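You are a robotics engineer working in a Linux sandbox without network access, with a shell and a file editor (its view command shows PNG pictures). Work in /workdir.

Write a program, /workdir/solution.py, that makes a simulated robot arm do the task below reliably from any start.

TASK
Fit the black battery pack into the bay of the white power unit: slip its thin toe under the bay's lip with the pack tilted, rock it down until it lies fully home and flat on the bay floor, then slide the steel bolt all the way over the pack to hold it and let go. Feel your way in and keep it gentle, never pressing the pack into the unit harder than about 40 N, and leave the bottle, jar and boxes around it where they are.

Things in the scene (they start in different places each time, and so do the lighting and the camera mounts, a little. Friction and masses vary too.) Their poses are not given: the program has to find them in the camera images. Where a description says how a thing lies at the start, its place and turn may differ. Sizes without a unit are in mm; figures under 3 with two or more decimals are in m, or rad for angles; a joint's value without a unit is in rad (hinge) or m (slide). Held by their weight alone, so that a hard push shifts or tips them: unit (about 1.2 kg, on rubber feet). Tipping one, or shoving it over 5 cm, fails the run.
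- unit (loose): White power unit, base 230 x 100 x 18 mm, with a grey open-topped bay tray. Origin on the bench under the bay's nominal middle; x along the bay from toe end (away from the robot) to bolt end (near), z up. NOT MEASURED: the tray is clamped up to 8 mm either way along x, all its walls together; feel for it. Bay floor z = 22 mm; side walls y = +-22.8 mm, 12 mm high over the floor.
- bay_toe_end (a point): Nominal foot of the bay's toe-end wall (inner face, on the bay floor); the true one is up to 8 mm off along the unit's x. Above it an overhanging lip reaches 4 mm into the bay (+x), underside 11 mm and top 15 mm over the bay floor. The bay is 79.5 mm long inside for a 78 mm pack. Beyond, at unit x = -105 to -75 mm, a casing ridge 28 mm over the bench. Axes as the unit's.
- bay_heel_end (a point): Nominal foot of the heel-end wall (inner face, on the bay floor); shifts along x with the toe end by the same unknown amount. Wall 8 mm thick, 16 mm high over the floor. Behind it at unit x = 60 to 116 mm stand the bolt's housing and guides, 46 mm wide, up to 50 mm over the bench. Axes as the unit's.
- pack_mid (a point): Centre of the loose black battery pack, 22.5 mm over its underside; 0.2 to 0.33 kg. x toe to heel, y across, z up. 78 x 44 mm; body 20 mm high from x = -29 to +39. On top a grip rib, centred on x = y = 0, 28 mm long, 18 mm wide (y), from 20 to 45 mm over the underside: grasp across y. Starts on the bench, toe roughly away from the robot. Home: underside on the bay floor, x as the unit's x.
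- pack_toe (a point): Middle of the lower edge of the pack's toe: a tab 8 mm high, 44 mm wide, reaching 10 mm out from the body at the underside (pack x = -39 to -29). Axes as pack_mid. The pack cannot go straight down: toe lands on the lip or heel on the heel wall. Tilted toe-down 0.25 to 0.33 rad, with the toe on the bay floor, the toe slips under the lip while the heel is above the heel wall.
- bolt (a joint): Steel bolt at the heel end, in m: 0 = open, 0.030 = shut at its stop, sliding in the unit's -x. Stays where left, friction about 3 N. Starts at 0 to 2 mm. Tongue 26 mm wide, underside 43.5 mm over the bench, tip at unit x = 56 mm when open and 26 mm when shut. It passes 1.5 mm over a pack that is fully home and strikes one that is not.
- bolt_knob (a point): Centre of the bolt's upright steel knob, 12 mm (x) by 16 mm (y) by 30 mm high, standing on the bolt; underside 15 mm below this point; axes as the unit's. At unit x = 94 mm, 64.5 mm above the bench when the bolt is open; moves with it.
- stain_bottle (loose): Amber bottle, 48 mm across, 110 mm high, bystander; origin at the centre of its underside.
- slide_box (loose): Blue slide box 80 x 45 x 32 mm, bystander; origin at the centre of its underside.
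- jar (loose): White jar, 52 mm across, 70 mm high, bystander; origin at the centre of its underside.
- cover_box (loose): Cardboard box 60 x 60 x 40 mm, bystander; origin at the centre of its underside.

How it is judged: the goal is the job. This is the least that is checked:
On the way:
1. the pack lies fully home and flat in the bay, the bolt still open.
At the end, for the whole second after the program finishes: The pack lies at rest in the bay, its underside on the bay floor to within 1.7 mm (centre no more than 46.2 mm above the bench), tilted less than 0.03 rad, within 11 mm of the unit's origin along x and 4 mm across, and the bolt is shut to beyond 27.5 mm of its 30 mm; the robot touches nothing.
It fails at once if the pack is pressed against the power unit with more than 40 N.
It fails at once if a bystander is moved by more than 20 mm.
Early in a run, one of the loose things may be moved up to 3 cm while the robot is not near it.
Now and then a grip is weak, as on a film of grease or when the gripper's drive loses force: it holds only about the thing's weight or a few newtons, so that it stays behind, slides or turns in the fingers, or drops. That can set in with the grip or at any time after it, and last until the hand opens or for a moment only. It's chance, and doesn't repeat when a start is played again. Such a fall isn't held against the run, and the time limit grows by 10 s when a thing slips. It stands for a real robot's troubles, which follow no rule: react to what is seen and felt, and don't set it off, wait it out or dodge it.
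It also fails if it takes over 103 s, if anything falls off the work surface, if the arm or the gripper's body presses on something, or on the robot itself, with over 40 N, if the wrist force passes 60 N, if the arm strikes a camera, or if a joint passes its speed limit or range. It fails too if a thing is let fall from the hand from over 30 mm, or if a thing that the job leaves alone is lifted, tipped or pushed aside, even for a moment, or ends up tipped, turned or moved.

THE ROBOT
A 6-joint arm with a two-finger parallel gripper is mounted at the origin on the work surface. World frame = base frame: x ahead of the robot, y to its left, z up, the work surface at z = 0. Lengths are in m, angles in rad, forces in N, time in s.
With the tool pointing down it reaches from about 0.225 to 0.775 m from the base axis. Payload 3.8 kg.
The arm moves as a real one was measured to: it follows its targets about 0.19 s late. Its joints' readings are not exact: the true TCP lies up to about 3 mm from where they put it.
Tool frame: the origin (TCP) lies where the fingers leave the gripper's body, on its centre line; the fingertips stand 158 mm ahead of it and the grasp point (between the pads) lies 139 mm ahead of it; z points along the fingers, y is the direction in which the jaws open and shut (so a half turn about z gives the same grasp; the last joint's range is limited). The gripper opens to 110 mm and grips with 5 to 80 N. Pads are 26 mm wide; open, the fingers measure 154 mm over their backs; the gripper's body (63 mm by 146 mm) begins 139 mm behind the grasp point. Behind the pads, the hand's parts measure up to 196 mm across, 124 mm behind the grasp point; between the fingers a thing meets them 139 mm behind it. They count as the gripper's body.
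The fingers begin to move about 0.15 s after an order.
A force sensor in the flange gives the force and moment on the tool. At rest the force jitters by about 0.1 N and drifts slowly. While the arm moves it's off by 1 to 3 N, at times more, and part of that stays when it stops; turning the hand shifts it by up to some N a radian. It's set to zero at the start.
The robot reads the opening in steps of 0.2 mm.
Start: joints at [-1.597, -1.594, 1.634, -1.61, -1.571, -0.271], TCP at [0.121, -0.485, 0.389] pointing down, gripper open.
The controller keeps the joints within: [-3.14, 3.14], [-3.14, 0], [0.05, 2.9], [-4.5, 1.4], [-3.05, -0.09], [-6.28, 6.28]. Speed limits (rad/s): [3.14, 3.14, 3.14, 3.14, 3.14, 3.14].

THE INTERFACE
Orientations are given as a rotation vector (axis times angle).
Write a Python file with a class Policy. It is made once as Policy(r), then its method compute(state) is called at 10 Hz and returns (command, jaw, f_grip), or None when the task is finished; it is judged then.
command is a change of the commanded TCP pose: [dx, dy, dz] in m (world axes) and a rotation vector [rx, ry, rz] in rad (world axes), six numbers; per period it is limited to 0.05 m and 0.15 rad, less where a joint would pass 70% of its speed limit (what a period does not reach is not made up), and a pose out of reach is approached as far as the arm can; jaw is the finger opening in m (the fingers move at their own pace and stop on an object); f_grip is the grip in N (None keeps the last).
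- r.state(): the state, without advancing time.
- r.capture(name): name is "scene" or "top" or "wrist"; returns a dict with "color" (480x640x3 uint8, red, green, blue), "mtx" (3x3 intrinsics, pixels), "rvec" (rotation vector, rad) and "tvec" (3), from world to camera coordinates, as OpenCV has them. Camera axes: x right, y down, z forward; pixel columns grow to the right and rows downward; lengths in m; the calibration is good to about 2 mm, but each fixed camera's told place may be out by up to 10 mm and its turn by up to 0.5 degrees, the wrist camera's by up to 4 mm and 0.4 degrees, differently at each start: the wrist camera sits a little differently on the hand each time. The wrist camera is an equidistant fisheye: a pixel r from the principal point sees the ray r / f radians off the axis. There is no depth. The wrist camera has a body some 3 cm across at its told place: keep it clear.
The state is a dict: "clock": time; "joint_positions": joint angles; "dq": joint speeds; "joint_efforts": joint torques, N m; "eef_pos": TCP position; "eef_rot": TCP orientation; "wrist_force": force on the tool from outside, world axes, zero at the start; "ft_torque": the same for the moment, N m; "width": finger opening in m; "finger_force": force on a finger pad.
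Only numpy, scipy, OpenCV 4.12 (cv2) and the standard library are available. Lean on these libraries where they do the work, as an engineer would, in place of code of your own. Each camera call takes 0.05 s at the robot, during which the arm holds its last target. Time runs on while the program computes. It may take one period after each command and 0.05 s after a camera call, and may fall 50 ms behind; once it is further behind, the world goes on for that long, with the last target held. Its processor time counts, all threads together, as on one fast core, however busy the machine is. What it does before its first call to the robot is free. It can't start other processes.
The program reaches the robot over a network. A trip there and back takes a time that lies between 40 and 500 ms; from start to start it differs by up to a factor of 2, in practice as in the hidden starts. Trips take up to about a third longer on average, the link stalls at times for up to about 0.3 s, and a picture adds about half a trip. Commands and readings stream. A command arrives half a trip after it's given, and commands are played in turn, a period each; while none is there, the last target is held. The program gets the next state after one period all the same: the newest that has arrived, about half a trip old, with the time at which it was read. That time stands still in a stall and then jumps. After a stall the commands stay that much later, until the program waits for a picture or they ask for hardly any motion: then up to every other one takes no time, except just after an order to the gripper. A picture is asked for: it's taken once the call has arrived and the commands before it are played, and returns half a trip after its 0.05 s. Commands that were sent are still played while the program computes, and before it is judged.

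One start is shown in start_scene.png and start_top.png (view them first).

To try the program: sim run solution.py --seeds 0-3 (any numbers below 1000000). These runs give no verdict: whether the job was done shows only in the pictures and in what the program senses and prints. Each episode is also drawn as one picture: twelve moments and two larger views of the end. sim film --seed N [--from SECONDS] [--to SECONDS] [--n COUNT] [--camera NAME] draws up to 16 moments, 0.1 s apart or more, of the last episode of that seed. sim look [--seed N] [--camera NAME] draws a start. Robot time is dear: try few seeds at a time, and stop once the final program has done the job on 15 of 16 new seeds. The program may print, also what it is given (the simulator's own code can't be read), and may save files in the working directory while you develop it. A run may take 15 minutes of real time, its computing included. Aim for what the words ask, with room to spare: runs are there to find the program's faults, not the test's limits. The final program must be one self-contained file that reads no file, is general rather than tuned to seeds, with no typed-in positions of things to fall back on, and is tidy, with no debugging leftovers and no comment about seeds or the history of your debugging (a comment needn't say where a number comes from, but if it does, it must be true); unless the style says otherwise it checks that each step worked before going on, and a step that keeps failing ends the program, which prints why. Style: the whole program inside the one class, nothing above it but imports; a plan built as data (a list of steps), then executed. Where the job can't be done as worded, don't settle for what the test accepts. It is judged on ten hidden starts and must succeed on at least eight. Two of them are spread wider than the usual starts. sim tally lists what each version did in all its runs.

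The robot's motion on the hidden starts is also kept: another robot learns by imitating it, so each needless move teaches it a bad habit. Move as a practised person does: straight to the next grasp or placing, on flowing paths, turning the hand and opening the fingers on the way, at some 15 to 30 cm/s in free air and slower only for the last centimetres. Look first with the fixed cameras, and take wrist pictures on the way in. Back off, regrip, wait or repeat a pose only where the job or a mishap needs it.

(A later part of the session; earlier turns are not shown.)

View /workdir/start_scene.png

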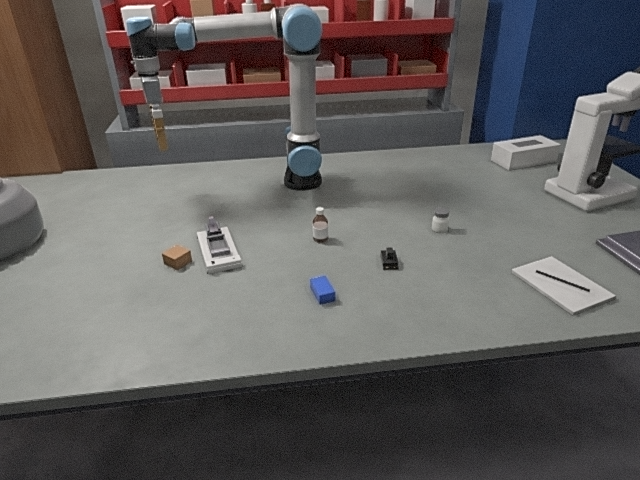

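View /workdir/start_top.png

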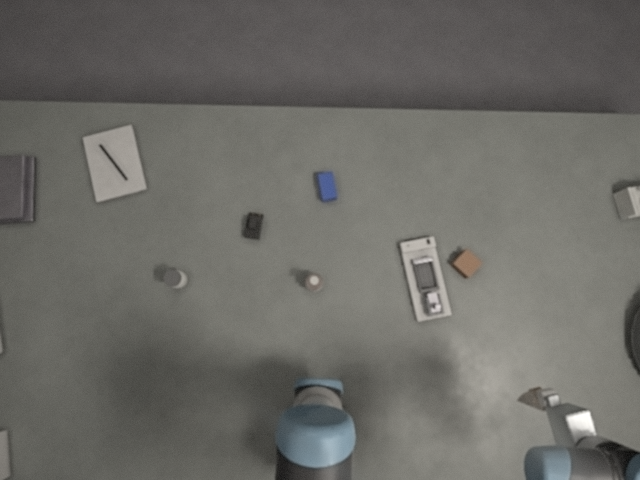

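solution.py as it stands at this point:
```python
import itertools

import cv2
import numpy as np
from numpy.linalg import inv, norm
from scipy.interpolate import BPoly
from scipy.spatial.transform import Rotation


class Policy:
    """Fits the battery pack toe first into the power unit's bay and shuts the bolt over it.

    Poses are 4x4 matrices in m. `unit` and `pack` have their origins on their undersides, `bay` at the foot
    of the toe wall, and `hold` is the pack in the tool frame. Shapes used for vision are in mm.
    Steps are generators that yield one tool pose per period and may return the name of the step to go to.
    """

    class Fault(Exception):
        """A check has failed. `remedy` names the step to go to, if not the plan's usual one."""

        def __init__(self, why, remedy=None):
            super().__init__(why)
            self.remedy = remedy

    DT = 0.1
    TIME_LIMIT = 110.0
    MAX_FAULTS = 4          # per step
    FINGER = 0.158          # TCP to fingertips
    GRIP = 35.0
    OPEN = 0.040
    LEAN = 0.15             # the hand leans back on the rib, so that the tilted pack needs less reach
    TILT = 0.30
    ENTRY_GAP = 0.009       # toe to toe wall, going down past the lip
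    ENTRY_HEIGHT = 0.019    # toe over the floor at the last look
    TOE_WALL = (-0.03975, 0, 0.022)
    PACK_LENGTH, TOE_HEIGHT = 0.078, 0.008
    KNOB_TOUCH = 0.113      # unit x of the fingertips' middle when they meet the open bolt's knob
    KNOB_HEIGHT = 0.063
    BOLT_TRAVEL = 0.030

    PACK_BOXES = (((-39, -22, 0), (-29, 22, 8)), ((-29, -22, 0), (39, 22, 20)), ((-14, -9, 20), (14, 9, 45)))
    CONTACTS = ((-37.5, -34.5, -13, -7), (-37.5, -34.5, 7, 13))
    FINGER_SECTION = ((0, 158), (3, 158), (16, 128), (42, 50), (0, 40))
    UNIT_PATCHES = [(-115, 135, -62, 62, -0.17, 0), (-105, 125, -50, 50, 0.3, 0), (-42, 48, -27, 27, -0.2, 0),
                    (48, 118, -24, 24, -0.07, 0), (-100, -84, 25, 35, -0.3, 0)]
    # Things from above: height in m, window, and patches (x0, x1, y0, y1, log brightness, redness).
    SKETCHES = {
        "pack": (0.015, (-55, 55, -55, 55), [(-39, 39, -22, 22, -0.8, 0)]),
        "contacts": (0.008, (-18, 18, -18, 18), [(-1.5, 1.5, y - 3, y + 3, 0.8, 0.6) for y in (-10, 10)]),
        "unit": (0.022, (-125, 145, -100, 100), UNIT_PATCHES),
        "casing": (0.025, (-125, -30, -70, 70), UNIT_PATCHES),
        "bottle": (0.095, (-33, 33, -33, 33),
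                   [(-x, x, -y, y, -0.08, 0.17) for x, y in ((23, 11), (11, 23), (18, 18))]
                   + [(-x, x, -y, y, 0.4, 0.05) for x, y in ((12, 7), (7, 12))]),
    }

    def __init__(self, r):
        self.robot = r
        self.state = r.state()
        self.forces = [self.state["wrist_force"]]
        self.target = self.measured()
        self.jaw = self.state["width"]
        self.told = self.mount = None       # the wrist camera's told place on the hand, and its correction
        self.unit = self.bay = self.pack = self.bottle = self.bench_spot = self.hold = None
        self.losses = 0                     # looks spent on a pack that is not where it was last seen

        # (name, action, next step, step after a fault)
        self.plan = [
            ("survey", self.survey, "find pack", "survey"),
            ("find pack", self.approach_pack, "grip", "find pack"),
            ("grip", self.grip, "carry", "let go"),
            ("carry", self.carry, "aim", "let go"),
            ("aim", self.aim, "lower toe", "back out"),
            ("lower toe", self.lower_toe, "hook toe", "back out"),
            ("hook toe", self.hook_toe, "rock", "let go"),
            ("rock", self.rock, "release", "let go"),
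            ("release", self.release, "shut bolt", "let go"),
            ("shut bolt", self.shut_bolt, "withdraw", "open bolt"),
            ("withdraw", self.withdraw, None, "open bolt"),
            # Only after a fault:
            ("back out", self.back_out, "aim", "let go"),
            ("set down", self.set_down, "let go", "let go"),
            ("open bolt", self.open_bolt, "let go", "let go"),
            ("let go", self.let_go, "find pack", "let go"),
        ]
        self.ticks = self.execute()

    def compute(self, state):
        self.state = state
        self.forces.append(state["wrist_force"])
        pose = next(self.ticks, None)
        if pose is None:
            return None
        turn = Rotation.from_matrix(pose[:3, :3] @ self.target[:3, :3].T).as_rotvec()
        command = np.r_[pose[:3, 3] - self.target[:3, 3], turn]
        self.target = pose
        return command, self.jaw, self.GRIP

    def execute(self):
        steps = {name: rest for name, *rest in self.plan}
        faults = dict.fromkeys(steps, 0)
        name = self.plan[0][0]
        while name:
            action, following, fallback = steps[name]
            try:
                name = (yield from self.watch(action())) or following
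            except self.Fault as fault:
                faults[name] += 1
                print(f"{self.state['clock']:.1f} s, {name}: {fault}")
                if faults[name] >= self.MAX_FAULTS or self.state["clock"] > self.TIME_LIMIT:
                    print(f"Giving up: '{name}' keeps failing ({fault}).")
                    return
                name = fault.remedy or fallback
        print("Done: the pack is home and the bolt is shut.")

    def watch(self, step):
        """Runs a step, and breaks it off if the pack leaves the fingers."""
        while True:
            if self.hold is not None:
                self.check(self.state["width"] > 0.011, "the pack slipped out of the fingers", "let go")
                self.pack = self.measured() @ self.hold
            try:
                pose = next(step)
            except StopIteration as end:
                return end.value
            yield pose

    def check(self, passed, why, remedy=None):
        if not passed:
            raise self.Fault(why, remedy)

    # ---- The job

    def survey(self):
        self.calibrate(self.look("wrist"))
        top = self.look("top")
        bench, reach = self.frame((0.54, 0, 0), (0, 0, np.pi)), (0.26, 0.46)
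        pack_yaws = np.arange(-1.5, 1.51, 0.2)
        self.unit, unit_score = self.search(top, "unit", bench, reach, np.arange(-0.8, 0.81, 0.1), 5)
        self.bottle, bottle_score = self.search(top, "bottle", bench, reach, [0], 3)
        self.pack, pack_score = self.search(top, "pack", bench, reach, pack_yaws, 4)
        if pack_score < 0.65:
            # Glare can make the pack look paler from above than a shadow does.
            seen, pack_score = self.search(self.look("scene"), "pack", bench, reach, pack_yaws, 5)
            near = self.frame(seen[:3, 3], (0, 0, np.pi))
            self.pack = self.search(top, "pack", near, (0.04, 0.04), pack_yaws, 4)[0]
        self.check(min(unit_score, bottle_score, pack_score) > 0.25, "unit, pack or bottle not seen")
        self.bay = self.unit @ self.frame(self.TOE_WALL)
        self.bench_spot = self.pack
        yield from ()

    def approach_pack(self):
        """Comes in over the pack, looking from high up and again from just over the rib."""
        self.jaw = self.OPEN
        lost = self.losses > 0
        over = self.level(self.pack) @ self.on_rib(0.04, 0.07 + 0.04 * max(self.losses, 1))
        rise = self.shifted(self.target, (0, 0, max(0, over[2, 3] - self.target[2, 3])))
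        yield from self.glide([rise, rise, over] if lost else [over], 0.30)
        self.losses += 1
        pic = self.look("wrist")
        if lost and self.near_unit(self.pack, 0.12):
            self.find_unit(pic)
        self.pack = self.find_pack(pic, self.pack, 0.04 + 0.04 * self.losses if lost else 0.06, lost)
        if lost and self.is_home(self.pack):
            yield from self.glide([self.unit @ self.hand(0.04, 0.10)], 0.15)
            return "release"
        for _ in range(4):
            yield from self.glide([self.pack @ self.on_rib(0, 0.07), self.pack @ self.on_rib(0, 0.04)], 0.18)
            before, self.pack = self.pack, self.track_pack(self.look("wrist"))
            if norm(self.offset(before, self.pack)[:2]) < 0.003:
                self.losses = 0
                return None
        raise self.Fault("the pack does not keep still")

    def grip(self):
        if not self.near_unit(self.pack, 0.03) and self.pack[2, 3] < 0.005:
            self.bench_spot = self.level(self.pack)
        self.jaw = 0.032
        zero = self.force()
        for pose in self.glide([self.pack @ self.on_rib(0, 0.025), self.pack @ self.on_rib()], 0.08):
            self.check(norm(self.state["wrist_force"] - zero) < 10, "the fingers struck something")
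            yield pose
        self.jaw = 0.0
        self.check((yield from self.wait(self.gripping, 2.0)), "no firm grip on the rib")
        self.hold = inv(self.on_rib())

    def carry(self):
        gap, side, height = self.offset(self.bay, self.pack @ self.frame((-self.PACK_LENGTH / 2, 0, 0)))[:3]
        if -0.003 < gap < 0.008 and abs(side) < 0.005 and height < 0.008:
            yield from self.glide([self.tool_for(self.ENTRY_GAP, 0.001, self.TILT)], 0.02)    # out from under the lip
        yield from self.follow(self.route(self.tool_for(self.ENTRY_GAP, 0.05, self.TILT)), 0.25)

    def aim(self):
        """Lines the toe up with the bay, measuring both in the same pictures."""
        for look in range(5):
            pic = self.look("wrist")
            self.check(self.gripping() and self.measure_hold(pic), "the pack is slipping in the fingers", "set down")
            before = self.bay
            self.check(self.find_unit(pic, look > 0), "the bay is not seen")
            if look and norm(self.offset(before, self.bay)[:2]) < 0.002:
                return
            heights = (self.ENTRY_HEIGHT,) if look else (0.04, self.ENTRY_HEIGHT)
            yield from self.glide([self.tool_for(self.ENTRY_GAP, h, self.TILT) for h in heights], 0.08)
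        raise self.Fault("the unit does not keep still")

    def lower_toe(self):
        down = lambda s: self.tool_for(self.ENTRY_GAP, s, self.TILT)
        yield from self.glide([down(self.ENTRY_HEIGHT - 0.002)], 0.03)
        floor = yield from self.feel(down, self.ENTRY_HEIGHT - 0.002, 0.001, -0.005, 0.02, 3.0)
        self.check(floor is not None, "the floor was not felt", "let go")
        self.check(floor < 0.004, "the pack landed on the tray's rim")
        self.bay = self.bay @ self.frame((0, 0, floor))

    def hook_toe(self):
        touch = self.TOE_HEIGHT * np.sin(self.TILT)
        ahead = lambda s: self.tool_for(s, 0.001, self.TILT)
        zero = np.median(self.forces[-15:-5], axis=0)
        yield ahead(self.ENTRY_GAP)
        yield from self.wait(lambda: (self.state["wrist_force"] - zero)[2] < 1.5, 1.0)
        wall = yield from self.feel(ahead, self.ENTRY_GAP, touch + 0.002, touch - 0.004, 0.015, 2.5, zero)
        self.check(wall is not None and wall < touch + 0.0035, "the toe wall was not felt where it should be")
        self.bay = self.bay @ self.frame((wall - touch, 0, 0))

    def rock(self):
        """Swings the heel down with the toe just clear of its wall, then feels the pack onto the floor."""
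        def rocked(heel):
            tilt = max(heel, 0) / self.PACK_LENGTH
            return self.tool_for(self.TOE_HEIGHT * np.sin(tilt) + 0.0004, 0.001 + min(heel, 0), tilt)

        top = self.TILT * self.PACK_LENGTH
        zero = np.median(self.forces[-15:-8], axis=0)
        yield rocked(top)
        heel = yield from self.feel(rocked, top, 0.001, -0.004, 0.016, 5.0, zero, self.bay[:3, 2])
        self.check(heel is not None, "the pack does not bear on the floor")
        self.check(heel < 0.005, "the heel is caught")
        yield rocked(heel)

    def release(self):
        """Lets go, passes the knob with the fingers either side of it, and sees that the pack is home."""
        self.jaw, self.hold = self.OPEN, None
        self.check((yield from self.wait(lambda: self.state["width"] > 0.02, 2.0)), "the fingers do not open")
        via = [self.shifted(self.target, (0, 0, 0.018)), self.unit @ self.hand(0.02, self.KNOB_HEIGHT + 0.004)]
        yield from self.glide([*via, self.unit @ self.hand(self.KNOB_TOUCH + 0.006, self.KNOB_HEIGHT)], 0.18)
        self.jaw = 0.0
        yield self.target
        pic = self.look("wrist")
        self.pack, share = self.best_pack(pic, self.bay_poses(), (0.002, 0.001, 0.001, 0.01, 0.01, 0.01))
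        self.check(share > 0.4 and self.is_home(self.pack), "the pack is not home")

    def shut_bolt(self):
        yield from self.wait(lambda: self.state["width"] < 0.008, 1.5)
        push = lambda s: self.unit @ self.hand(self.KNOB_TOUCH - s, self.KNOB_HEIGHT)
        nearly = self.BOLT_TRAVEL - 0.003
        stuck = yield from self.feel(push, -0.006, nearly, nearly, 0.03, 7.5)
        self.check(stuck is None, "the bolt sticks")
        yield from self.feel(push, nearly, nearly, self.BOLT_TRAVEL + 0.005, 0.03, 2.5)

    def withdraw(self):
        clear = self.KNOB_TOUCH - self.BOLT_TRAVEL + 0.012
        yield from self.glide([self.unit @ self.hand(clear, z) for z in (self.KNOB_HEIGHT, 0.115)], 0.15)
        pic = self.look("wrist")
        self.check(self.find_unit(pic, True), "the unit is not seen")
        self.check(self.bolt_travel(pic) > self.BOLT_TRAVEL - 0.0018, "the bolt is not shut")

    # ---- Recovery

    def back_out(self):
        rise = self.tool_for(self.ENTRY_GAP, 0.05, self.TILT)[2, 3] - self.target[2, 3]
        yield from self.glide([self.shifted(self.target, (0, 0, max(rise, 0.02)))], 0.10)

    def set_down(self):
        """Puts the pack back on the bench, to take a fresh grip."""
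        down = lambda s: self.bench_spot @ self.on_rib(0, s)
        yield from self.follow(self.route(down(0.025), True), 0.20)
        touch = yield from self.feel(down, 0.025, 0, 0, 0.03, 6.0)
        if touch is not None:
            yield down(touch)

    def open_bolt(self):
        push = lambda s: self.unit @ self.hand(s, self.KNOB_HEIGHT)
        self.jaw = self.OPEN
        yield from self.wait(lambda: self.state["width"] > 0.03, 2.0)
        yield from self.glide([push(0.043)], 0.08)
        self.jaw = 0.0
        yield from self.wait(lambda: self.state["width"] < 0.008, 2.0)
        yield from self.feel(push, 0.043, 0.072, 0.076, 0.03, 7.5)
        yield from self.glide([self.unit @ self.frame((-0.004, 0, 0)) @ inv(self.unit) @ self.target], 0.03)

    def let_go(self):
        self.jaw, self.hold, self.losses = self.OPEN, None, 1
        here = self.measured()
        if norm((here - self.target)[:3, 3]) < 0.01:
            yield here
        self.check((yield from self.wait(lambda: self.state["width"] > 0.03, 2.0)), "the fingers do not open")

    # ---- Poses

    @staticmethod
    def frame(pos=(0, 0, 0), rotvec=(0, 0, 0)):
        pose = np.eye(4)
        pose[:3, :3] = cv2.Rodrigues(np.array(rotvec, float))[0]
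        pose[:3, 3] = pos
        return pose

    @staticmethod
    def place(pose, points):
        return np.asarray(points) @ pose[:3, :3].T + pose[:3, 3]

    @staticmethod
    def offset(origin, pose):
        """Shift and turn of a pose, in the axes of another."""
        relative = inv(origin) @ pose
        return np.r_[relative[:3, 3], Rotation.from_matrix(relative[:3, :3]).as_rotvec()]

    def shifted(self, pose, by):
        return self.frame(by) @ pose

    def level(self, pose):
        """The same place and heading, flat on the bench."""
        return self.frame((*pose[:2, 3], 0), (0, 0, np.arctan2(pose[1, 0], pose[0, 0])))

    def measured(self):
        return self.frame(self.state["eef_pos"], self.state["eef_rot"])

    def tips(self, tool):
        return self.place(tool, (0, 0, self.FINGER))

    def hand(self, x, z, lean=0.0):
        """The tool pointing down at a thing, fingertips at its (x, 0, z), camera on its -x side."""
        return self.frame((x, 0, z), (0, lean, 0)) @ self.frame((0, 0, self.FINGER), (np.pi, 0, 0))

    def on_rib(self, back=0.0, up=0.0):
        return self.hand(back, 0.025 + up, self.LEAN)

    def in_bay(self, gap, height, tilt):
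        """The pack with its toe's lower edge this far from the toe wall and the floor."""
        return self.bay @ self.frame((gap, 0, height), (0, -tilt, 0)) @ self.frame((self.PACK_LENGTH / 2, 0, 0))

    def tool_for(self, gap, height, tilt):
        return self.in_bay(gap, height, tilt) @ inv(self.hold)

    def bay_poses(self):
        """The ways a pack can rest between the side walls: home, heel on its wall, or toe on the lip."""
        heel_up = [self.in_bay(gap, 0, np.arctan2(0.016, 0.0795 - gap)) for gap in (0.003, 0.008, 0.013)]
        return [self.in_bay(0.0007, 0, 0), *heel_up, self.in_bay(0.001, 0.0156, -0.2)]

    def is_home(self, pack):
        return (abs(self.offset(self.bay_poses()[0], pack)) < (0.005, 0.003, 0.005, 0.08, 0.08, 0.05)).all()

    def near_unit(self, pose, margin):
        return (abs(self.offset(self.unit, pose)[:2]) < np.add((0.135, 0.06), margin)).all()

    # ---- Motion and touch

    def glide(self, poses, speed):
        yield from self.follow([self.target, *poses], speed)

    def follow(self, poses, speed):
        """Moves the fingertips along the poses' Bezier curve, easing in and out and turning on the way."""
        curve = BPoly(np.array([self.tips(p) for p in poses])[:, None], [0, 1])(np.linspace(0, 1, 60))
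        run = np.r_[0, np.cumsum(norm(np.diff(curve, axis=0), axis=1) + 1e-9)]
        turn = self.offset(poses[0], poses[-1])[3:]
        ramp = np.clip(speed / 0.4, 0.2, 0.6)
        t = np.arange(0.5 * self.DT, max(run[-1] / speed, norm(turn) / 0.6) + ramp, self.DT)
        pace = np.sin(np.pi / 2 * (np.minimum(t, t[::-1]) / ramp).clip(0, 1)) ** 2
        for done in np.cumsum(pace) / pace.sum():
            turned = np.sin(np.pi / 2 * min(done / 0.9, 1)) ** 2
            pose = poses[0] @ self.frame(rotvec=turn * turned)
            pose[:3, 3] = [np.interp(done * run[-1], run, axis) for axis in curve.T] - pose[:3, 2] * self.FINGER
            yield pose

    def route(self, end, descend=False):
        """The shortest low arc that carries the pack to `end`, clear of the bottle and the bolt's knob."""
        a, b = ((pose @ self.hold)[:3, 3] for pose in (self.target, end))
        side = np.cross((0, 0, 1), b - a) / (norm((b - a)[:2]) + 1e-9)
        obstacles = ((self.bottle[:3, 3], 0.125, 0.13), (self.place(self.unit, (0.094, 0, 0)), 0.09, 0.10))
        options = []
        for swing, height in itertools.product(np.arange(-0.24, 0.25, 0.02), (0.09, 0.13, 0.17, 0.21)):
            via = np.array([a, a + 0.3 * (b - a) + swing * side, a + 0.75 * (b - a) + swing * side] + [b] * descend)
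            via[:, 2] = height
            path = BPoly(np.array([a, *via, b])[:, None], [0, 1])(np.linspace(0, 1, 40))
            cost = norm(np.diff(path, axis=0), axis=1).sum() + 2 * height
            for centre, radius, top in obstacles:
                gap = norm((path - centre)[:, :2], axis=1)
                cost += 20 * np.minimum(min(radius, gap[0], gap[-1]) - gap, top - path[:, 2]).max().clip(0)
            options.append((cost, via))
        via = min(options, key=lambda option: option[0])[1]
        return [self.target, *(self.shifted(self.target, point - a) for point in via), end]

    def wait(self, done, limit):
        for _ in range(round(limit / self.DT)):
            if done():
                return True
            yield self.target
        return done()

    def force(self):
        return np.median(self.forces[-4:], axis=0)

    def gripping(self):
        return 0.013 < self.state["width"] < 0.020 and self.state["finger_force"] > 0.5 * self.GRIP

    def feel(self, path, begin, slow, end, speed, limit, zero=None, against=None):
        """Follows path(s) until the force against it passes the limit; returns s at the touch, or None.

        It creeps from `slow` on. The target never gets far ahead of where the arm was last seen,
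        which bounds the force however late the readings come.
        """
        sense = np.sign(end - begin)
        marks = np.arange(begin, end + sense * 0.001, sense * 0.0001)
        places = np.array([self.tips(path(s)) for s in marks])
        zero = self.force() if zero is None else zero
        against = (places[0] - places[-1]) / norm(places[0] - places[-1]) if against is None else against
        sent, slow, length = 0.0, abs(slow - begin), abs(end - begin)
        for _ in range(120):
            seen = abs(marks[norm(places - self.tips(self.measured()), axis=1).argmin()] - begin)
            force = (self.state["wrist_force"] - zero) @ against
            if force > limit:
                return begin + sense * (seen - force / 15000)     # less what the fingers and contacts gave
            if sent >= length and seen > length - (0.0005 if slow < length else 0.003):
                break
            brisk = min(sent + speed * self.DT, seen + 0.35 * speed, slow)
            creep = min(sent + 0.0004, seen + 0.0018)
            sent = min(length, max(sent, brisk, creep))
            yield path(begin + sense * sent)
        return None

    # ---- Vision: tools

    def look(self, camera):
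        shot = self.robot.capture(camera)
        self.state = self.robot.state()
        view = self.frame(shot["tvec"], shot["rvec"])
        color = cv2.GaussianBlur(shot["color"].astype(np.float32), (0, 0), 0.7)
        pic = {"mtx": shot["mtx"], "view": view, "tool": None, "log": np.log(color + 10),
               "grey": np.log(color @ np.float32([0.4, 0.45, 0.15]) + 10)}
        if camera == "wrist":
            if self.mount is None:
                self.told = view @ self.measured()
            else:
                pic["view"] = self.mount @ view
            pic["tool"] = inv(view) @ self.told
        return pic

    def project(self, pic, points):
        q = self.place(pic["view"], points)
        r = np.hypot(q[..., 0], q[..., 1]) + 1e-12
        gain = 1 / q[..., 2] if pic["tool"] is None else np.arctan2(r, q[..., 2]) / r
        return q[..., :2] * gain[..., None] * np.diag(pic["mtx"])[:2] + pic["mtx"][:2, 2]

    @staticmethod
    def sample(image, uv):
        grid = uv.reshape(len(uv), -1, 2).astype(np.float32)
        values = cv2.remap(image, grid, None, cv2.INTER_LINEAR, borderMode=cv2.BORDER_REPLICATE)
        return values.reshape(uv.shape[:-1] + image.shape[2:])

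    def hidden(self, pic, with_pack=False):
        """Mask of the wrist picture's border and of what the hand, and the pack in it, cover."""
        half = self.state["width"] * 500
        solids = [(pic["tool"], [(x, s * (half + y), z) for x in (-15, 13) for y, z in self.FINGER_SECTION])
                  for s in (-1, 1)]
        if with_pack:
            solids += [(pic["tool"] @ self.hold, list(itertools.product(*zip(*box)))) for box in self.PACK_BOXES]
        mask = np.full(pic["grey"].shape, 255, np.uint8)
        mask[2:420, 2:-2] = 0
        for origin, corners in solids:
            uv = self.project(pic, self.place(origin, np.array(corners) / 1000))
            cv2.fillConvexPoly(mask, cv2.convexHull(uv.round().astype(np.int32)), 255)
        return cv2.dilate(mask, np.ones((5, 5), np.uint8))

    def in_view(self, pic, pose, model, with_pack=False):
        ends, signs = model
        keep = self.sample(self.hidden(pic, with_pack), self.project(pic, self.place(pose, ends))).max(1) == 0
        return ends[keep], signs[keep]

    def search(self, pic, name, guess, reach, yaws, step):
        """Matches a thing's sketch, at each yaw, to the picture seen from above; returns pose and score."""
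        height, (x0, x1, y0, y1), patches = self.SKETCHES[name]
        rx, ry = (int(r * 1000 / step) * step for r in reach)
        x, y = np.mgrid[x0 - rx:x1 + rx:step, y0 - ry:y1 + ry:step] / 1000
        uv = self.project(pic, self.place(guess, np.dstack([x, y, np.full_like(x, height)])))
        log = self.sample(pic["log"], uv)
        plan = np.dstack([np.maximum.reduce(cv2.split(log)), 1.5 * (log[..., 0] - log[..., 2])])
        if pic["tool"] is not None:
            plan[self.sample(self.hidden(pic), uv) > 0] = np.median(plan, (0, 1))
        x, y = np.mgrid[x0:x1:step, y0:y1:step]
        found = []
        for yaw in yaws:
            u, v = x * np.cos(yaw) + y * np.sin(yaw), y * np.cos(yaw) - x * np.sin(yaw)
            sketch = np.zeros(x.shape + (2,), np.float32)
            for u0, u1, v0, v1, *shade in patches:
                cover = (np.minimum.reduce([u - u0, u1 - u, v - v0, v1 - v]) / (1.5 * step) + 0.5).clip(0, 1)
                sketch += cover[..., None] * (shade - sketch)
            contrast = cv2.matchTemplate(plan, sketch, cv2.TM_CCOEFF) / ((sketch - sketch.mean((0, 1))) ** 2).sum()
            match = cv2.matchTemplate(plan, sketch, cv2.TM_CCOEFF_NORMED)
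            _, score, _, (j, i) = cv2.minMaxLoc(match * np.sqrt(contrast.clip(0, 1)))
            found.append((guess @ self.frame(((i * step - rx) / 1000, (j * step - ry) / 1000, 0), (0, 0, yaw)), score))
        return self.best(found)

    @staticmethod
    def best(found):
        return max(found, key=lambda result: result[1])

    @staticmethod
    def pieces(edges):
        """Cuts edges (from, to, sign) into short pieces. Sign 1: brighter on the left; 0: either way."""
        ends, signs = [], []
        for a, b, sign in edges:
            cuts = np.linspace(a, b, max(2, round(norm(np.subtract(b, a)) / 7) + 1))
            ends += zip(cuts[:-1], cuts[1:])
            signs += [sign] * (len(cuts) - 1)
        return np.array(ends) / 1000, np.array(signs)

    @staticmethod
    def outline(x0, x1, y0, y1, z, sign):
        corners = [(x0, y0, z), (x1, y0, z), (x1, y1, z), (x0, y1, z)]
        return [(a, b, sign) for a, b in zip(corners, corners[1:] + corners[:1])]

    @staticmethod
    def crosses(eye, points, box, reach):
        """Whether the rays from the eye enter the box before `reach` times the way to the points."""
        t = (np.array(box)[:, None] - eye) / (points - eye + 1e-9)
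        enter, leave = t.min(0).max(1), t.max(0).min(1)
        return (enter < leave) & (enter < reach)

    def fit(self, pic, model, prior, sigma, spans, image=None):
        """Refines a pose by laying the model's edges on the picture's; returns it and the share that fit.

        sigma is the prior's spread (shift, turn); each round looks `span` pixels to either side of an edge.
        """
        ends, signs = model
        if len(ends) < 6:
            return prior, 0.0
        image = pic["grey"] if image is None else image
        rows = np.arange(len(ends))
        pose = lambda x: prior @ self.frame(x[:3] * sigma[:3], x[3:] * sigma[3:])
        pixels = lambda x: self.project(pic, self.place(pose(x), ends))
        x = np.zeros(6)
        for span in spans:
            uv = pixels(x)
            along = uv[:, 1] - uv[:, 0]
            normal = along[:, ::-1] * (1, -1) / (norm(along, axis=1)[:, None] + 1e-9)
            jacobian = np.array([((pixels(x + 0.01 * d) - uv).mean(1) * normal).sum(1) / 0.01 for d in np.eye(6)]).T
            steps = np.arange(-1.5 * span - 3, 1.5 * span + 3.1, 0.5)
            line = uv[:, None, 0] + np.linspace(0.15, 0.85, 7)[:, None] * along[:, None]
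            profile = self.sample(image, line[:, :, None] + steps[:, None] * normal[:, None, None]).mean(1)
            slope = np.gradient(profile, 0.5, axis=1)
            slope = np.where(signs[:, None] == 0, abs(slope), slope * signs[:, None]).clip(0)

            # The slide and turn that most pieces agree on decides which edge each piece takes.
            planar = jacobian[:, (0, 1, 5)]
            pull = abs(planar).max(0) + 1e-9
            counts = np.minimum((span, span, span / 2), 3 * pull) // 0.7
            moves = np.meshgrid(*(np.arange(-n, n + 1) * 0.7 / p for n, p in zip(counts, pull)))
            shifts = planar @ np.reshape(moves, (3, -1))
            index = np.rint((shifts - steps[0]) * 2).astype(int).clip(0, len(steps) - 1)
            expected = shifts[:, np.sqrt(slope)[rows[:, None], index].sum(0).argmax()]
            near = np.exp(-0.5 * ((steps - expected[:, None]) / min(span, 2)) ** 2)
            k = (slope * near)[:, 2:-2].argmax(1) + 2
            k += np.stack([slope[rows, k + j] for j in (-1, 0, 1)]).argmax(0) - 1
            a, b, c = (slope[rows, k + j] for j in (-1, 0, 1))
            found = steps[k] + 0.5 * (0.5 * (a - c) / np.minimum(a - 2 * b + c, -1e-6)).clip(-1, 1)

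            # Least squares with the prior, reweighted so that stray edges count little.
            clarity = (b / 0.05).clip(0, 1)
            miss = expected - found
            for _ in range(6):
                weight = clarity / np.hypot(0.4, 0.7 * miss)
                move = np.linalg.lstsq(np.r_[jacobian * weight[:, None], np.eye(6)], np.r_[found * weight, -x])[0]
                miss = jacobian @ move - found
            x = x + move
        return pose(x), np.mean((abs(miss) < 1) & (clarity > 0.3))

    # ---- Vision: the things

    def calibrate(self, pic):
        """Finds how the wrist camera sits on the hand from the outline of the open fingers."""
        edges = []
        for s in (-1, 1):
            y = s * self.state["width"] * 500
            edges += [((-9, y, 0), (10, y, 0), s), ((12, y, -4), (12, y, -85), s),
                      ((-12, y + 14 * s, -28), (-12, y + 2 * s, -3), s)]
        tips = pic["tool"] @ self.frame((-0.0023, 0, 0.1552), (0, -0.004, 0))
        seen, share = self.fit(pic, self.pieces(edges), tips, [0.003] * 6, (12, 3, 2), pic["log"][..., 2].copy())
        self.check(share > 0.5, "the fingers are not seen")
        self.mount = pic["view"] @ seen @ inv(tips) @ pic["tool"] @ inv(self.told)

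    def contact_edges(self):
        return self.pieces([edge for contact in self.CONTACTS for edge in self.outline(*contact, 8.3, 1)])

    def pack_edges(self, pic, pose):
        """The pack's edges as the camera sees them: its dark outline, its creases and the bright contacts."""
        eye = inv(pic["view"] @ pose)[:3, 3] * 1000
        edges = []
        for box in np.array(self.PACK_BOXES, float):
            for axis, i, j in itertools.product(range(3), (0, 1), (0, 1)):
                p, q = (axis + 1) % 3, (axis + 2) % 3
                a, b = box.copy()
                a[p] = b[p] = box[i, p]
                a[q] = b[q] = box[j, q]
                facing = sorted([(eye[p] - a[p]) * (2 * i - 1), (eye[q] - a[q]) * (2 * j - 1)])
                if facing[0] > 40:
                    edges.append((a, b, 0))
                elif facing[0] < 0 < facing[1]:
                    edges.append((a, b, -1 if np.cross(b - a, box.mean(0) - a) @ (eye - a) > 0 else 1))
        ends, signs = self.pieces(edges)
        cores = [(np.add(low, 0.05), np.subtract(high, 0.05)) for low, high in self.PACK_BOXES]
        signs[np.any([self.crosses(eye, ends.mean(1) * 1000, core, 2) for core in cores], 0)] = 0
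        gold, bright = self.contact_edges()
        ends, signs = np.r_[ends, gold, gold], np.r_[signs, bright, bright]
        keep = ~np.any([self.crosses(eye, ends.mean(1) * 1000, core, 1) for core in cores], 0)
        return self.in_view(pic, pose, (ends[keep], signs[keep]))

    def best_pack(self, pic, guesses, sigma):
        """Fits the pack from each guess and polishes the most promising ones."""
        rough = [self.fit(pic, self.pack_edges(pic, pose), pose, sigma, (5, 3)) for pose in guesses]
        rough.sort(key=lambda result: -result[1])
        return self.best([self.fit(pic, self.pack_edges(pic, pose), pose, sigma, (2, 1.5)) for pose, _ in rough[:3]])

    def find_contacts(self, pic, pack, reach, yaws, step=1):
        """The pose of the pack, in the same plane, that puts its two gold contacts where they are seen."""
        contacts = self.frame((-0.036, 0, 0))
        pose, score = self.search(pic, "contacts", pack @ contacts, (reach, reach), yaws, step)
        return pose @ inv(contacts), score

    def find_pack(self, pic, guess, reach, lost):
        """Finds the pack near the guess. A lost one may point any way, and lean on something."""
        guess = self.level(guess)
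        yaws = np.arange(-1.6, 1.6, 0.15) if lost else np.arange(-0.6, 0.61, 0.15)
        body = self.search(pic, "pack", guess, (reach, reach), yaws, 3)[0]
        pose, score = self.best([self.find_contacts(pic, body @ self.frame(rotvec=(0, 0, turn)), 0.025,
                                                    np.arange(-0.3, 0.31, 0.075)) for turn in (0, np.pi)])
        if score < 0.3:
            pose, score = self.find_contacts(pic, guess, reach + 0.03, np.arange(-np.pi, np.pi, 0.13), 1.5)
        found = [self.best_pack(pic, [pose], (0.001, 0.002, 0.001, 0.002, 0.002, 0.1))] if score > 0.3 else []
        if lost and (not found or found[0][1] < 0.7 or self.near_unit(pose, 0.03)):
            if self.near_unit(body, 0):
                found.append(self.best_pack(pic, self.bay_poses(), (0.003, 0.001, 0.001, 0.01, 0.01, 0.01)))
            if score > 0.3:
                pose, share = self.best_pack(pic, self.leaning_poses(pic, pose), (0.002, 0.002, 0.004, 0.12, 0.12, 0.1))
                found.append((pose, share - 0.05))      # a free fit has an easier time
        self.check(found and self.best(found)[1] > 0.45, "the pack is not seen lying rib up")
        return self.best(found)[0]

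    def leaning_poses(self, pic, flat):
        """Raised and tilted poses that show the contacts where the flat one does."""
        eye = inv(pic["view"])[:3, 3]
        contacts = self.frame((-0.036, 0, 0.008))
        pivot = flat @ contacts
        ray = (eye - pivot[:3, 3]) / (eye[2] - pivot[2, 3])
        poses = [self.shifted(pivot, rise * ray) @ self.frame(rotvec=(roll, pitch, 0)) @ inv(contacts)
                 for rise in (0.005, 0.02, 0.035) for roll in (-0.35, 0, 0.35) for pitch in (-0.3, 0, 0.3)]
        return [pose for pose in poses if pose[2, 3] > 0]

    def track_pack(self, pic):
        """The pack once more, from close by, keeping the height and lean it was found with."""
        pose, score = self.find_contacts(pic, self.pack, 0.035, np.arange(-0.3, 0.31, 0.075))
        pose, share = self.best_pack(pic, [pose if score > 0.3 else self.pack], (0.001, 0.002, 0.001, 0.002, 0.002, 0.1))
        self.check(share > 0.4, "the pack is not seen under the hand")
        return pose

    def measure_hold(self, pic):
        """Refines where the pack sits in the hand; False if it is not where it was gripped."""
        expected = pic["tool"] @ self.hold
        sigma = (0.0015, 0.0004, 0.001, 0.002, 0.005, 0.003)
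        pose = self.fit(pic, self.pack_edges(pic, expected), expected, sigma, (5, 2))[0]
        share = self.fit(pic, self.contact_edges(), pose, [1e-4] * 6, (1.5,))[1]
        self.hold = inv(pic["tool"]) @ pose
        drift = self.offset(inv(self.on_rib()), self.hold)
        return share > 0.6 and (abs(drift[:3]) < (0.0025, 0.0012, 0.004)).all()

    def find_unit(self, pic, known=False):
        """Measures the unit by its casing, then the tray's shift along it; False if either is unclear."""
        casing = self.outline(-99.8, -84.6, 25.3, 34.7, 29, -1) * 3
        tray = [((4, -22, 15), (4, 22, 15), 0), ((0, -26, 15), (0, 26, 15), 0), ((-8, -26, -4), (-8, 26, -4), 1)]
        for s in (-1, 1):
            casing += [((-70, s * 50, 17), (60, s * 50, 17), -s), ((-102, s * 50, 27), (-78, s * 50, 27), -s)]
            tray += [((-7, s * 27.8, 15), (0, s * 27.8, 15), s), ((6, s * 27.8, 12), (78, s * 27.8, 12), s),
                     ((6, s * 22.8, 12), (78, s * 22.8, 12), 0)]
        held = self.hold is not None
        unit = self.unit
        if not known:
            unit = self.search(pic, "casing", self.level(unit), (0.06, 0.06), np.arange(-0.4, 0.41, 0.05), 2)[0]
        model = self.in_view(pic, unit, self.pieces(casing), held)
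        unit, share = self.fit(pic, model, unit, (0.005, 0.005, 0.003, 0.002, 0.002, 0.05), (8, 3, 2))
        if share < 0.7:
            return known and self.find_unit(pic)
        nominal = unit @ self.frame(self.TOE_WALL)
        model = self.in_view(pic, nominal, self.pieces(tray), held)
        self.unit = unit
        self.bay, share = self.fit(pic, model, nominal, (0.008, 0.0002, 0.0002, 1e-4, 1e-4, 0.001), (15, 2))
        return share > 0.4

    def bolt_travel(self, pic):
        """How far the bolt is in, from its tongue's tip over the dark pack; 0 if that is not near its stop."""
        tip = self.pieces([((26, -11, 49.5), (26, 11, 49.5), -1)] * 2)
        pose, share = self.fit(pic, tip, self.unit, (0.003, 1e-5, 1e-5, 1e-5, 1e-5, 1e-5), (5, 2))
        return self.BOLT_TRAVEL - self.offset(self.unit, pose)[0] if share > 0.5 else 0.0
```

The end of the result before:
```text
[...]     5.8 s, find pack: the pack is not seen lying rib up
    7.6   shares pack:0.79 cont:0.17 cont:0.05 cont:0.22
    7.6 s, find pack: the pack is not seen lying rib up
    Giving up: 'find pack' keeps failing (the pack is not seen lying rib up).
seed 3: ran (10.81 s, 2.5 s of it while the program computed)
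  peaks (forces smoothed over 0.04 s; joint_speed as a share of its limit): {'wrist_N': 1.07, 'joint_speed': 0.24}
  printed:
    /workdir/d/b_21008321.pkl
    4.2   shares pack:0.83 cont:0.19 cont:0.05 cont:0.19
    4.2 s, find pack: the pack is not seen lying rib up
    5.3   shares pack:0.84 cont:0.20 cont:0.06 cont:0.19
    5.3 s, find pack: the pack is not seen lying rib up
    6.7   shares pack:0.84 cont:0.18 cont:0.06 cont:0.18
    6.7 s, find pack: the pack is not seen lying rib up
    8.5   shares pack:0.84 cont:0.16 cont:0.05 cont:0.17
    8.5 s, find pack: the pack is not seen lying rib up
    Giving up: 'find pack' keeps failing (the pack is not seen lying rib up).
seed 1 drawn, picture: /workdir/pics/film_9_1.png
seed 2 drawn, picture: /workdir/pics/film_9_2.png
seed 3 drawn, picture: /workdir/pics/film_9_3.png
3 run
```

```bash
cd /workdir; python3 - <<'E'
s=open('solution.py').read()
s=s.replace('''        if pic["tool"] is not None:
            plan[''','''        if name == "contacts":      # keep only what is small and brighter or redder than its surroundings
            plan = cv2.morphologyEx(plan, cv2.MORPH_TOPHAT, np.ones((round(7 / step),) * 2, np.uint8))
        if pic["tool"] is not None:
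            plan[''').replace('(-18, 18, -18, 18)','(-15, 15, -15, 15)').replace("y + 3, 0.8, 0.6)","y + 3, 0.7, 0.7)")
open('solution.py','w').write(s)
E
cat > rp.py <<'E'
import pickle,numpy as np,cv2,sys,time,io,contextlib
src=open('solution.py').read()+"TAG='x'\n"+open('wrap.txt').read();exec(src)
class Rb:
    def state(s):return s.st
    def capture(s,n):return s.c
def load(f,k):
    n,c,d=pickle.load(open(f,'rb'))[0][k];r=Rb();r.st=d['state'];r.c=c
    with contextlib.redirect_stdout(io.StringIO()):p=Policy(r)
    for a,v in d.items():setattr(p,a,v)
    return p,p.look(n),c
def draw(p,pic,c,items,size=480,half=80,at=None):
    U=[p.project(pic,p.place(T,m[0])) for T,m in items];m=np.concatenate(U).reshape(-1,2).mean(0) if at is None else np.array(at);k=size/2/half
    im=cv2.warpAffine(c['color'][...,::-1],np.array([[k,0,size/2-k*m[0]],[0,k,size/2-k*m[1]]]),(size,size),flags=cv2.INTER_CUBIC);im=(255*(im/255)**.7).astype('u1')
    for uv in U:
        for e in uv:
            e=(e-m)*k+size/2;e=np.array([.7*e[0]+.3*e[1],.3*e[0]+.7*e[1]]);cv2.polylines(im,[(e*16).astype('i4')],0,(0,255,0),1,cv2.LINE_AA,4)
    return im
def sheet(I,n=4):
    I=I+[I[0]*0]*(-len(I)%n);cv2.imwrite('m.png',np.vstack([np.hstack(I[k:k+n]) for k in range(0,len(I),n)]))
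E
cat > t5.py <<'E'
from rp import *
import glob
for f in sorted(glob.glob('d/b_*')):
    for k in (2,3,5):
        p,pic,c=load(f,k);t=time.process_time();p.find_pack(pic,p.pack,.06 if k==2 else .12,k>2);print(round(time.process_time()-t,2))
E
python3 t5.py
```

```text
4.3 pack [ -5.16   9.28   1.15   0.44   0.53 -70.97] pack:0.72 cont:0.54 cont:0.08 0.93 0.91
0.1
5.3 pack [  8.88  24.48   0.97   0.11   0.87 -68.64] pack:0.70 cont:0.61 cont:0.08 0.86 0.88
0.16
8.4 pack [  9.12  24.48   0.64   0.56   0.75 -68.9 ] pack:0.73 cont:0.48 cont:0.07 0.91 0.86
0.11
4.2 pack [ 2.95 -9.98  0.84  1.75 -1.61 44.46] pack:0.83 cont:0.62 cont:0.05 0.88 0.88
0.06
5.3 pack [20.57 -0.82  0.31  0.95 -0.82 48.17] pack:0.84 cont:0.61 cont:0.06 0.81 0.87
0.11
8.5 pack [20.79 -0.58 -0.44  0.41  0.05 46.72] pack:0.84 cont:0.46 cont:0.08 0.81 0.83
0.11
3.5 pack [ 8.1   0.17 -1.03  2.56  0.2  43.02] pack:0.78 cont:0.58 cont:0.05 0.75 0.71
0.06
4.6 pack [ 8.19  0.68 -2.    1.88 -0.54 45.25] pack:0.80 cont:0.61 cont:0.04 0.79 0.76
0.11
7.6 pack [ 8.54  0.91 -1.48  2.35 -0.36 44.69] pack:0.79 cont:0.50 cont:0.10 0.78 0.79
0.12
```

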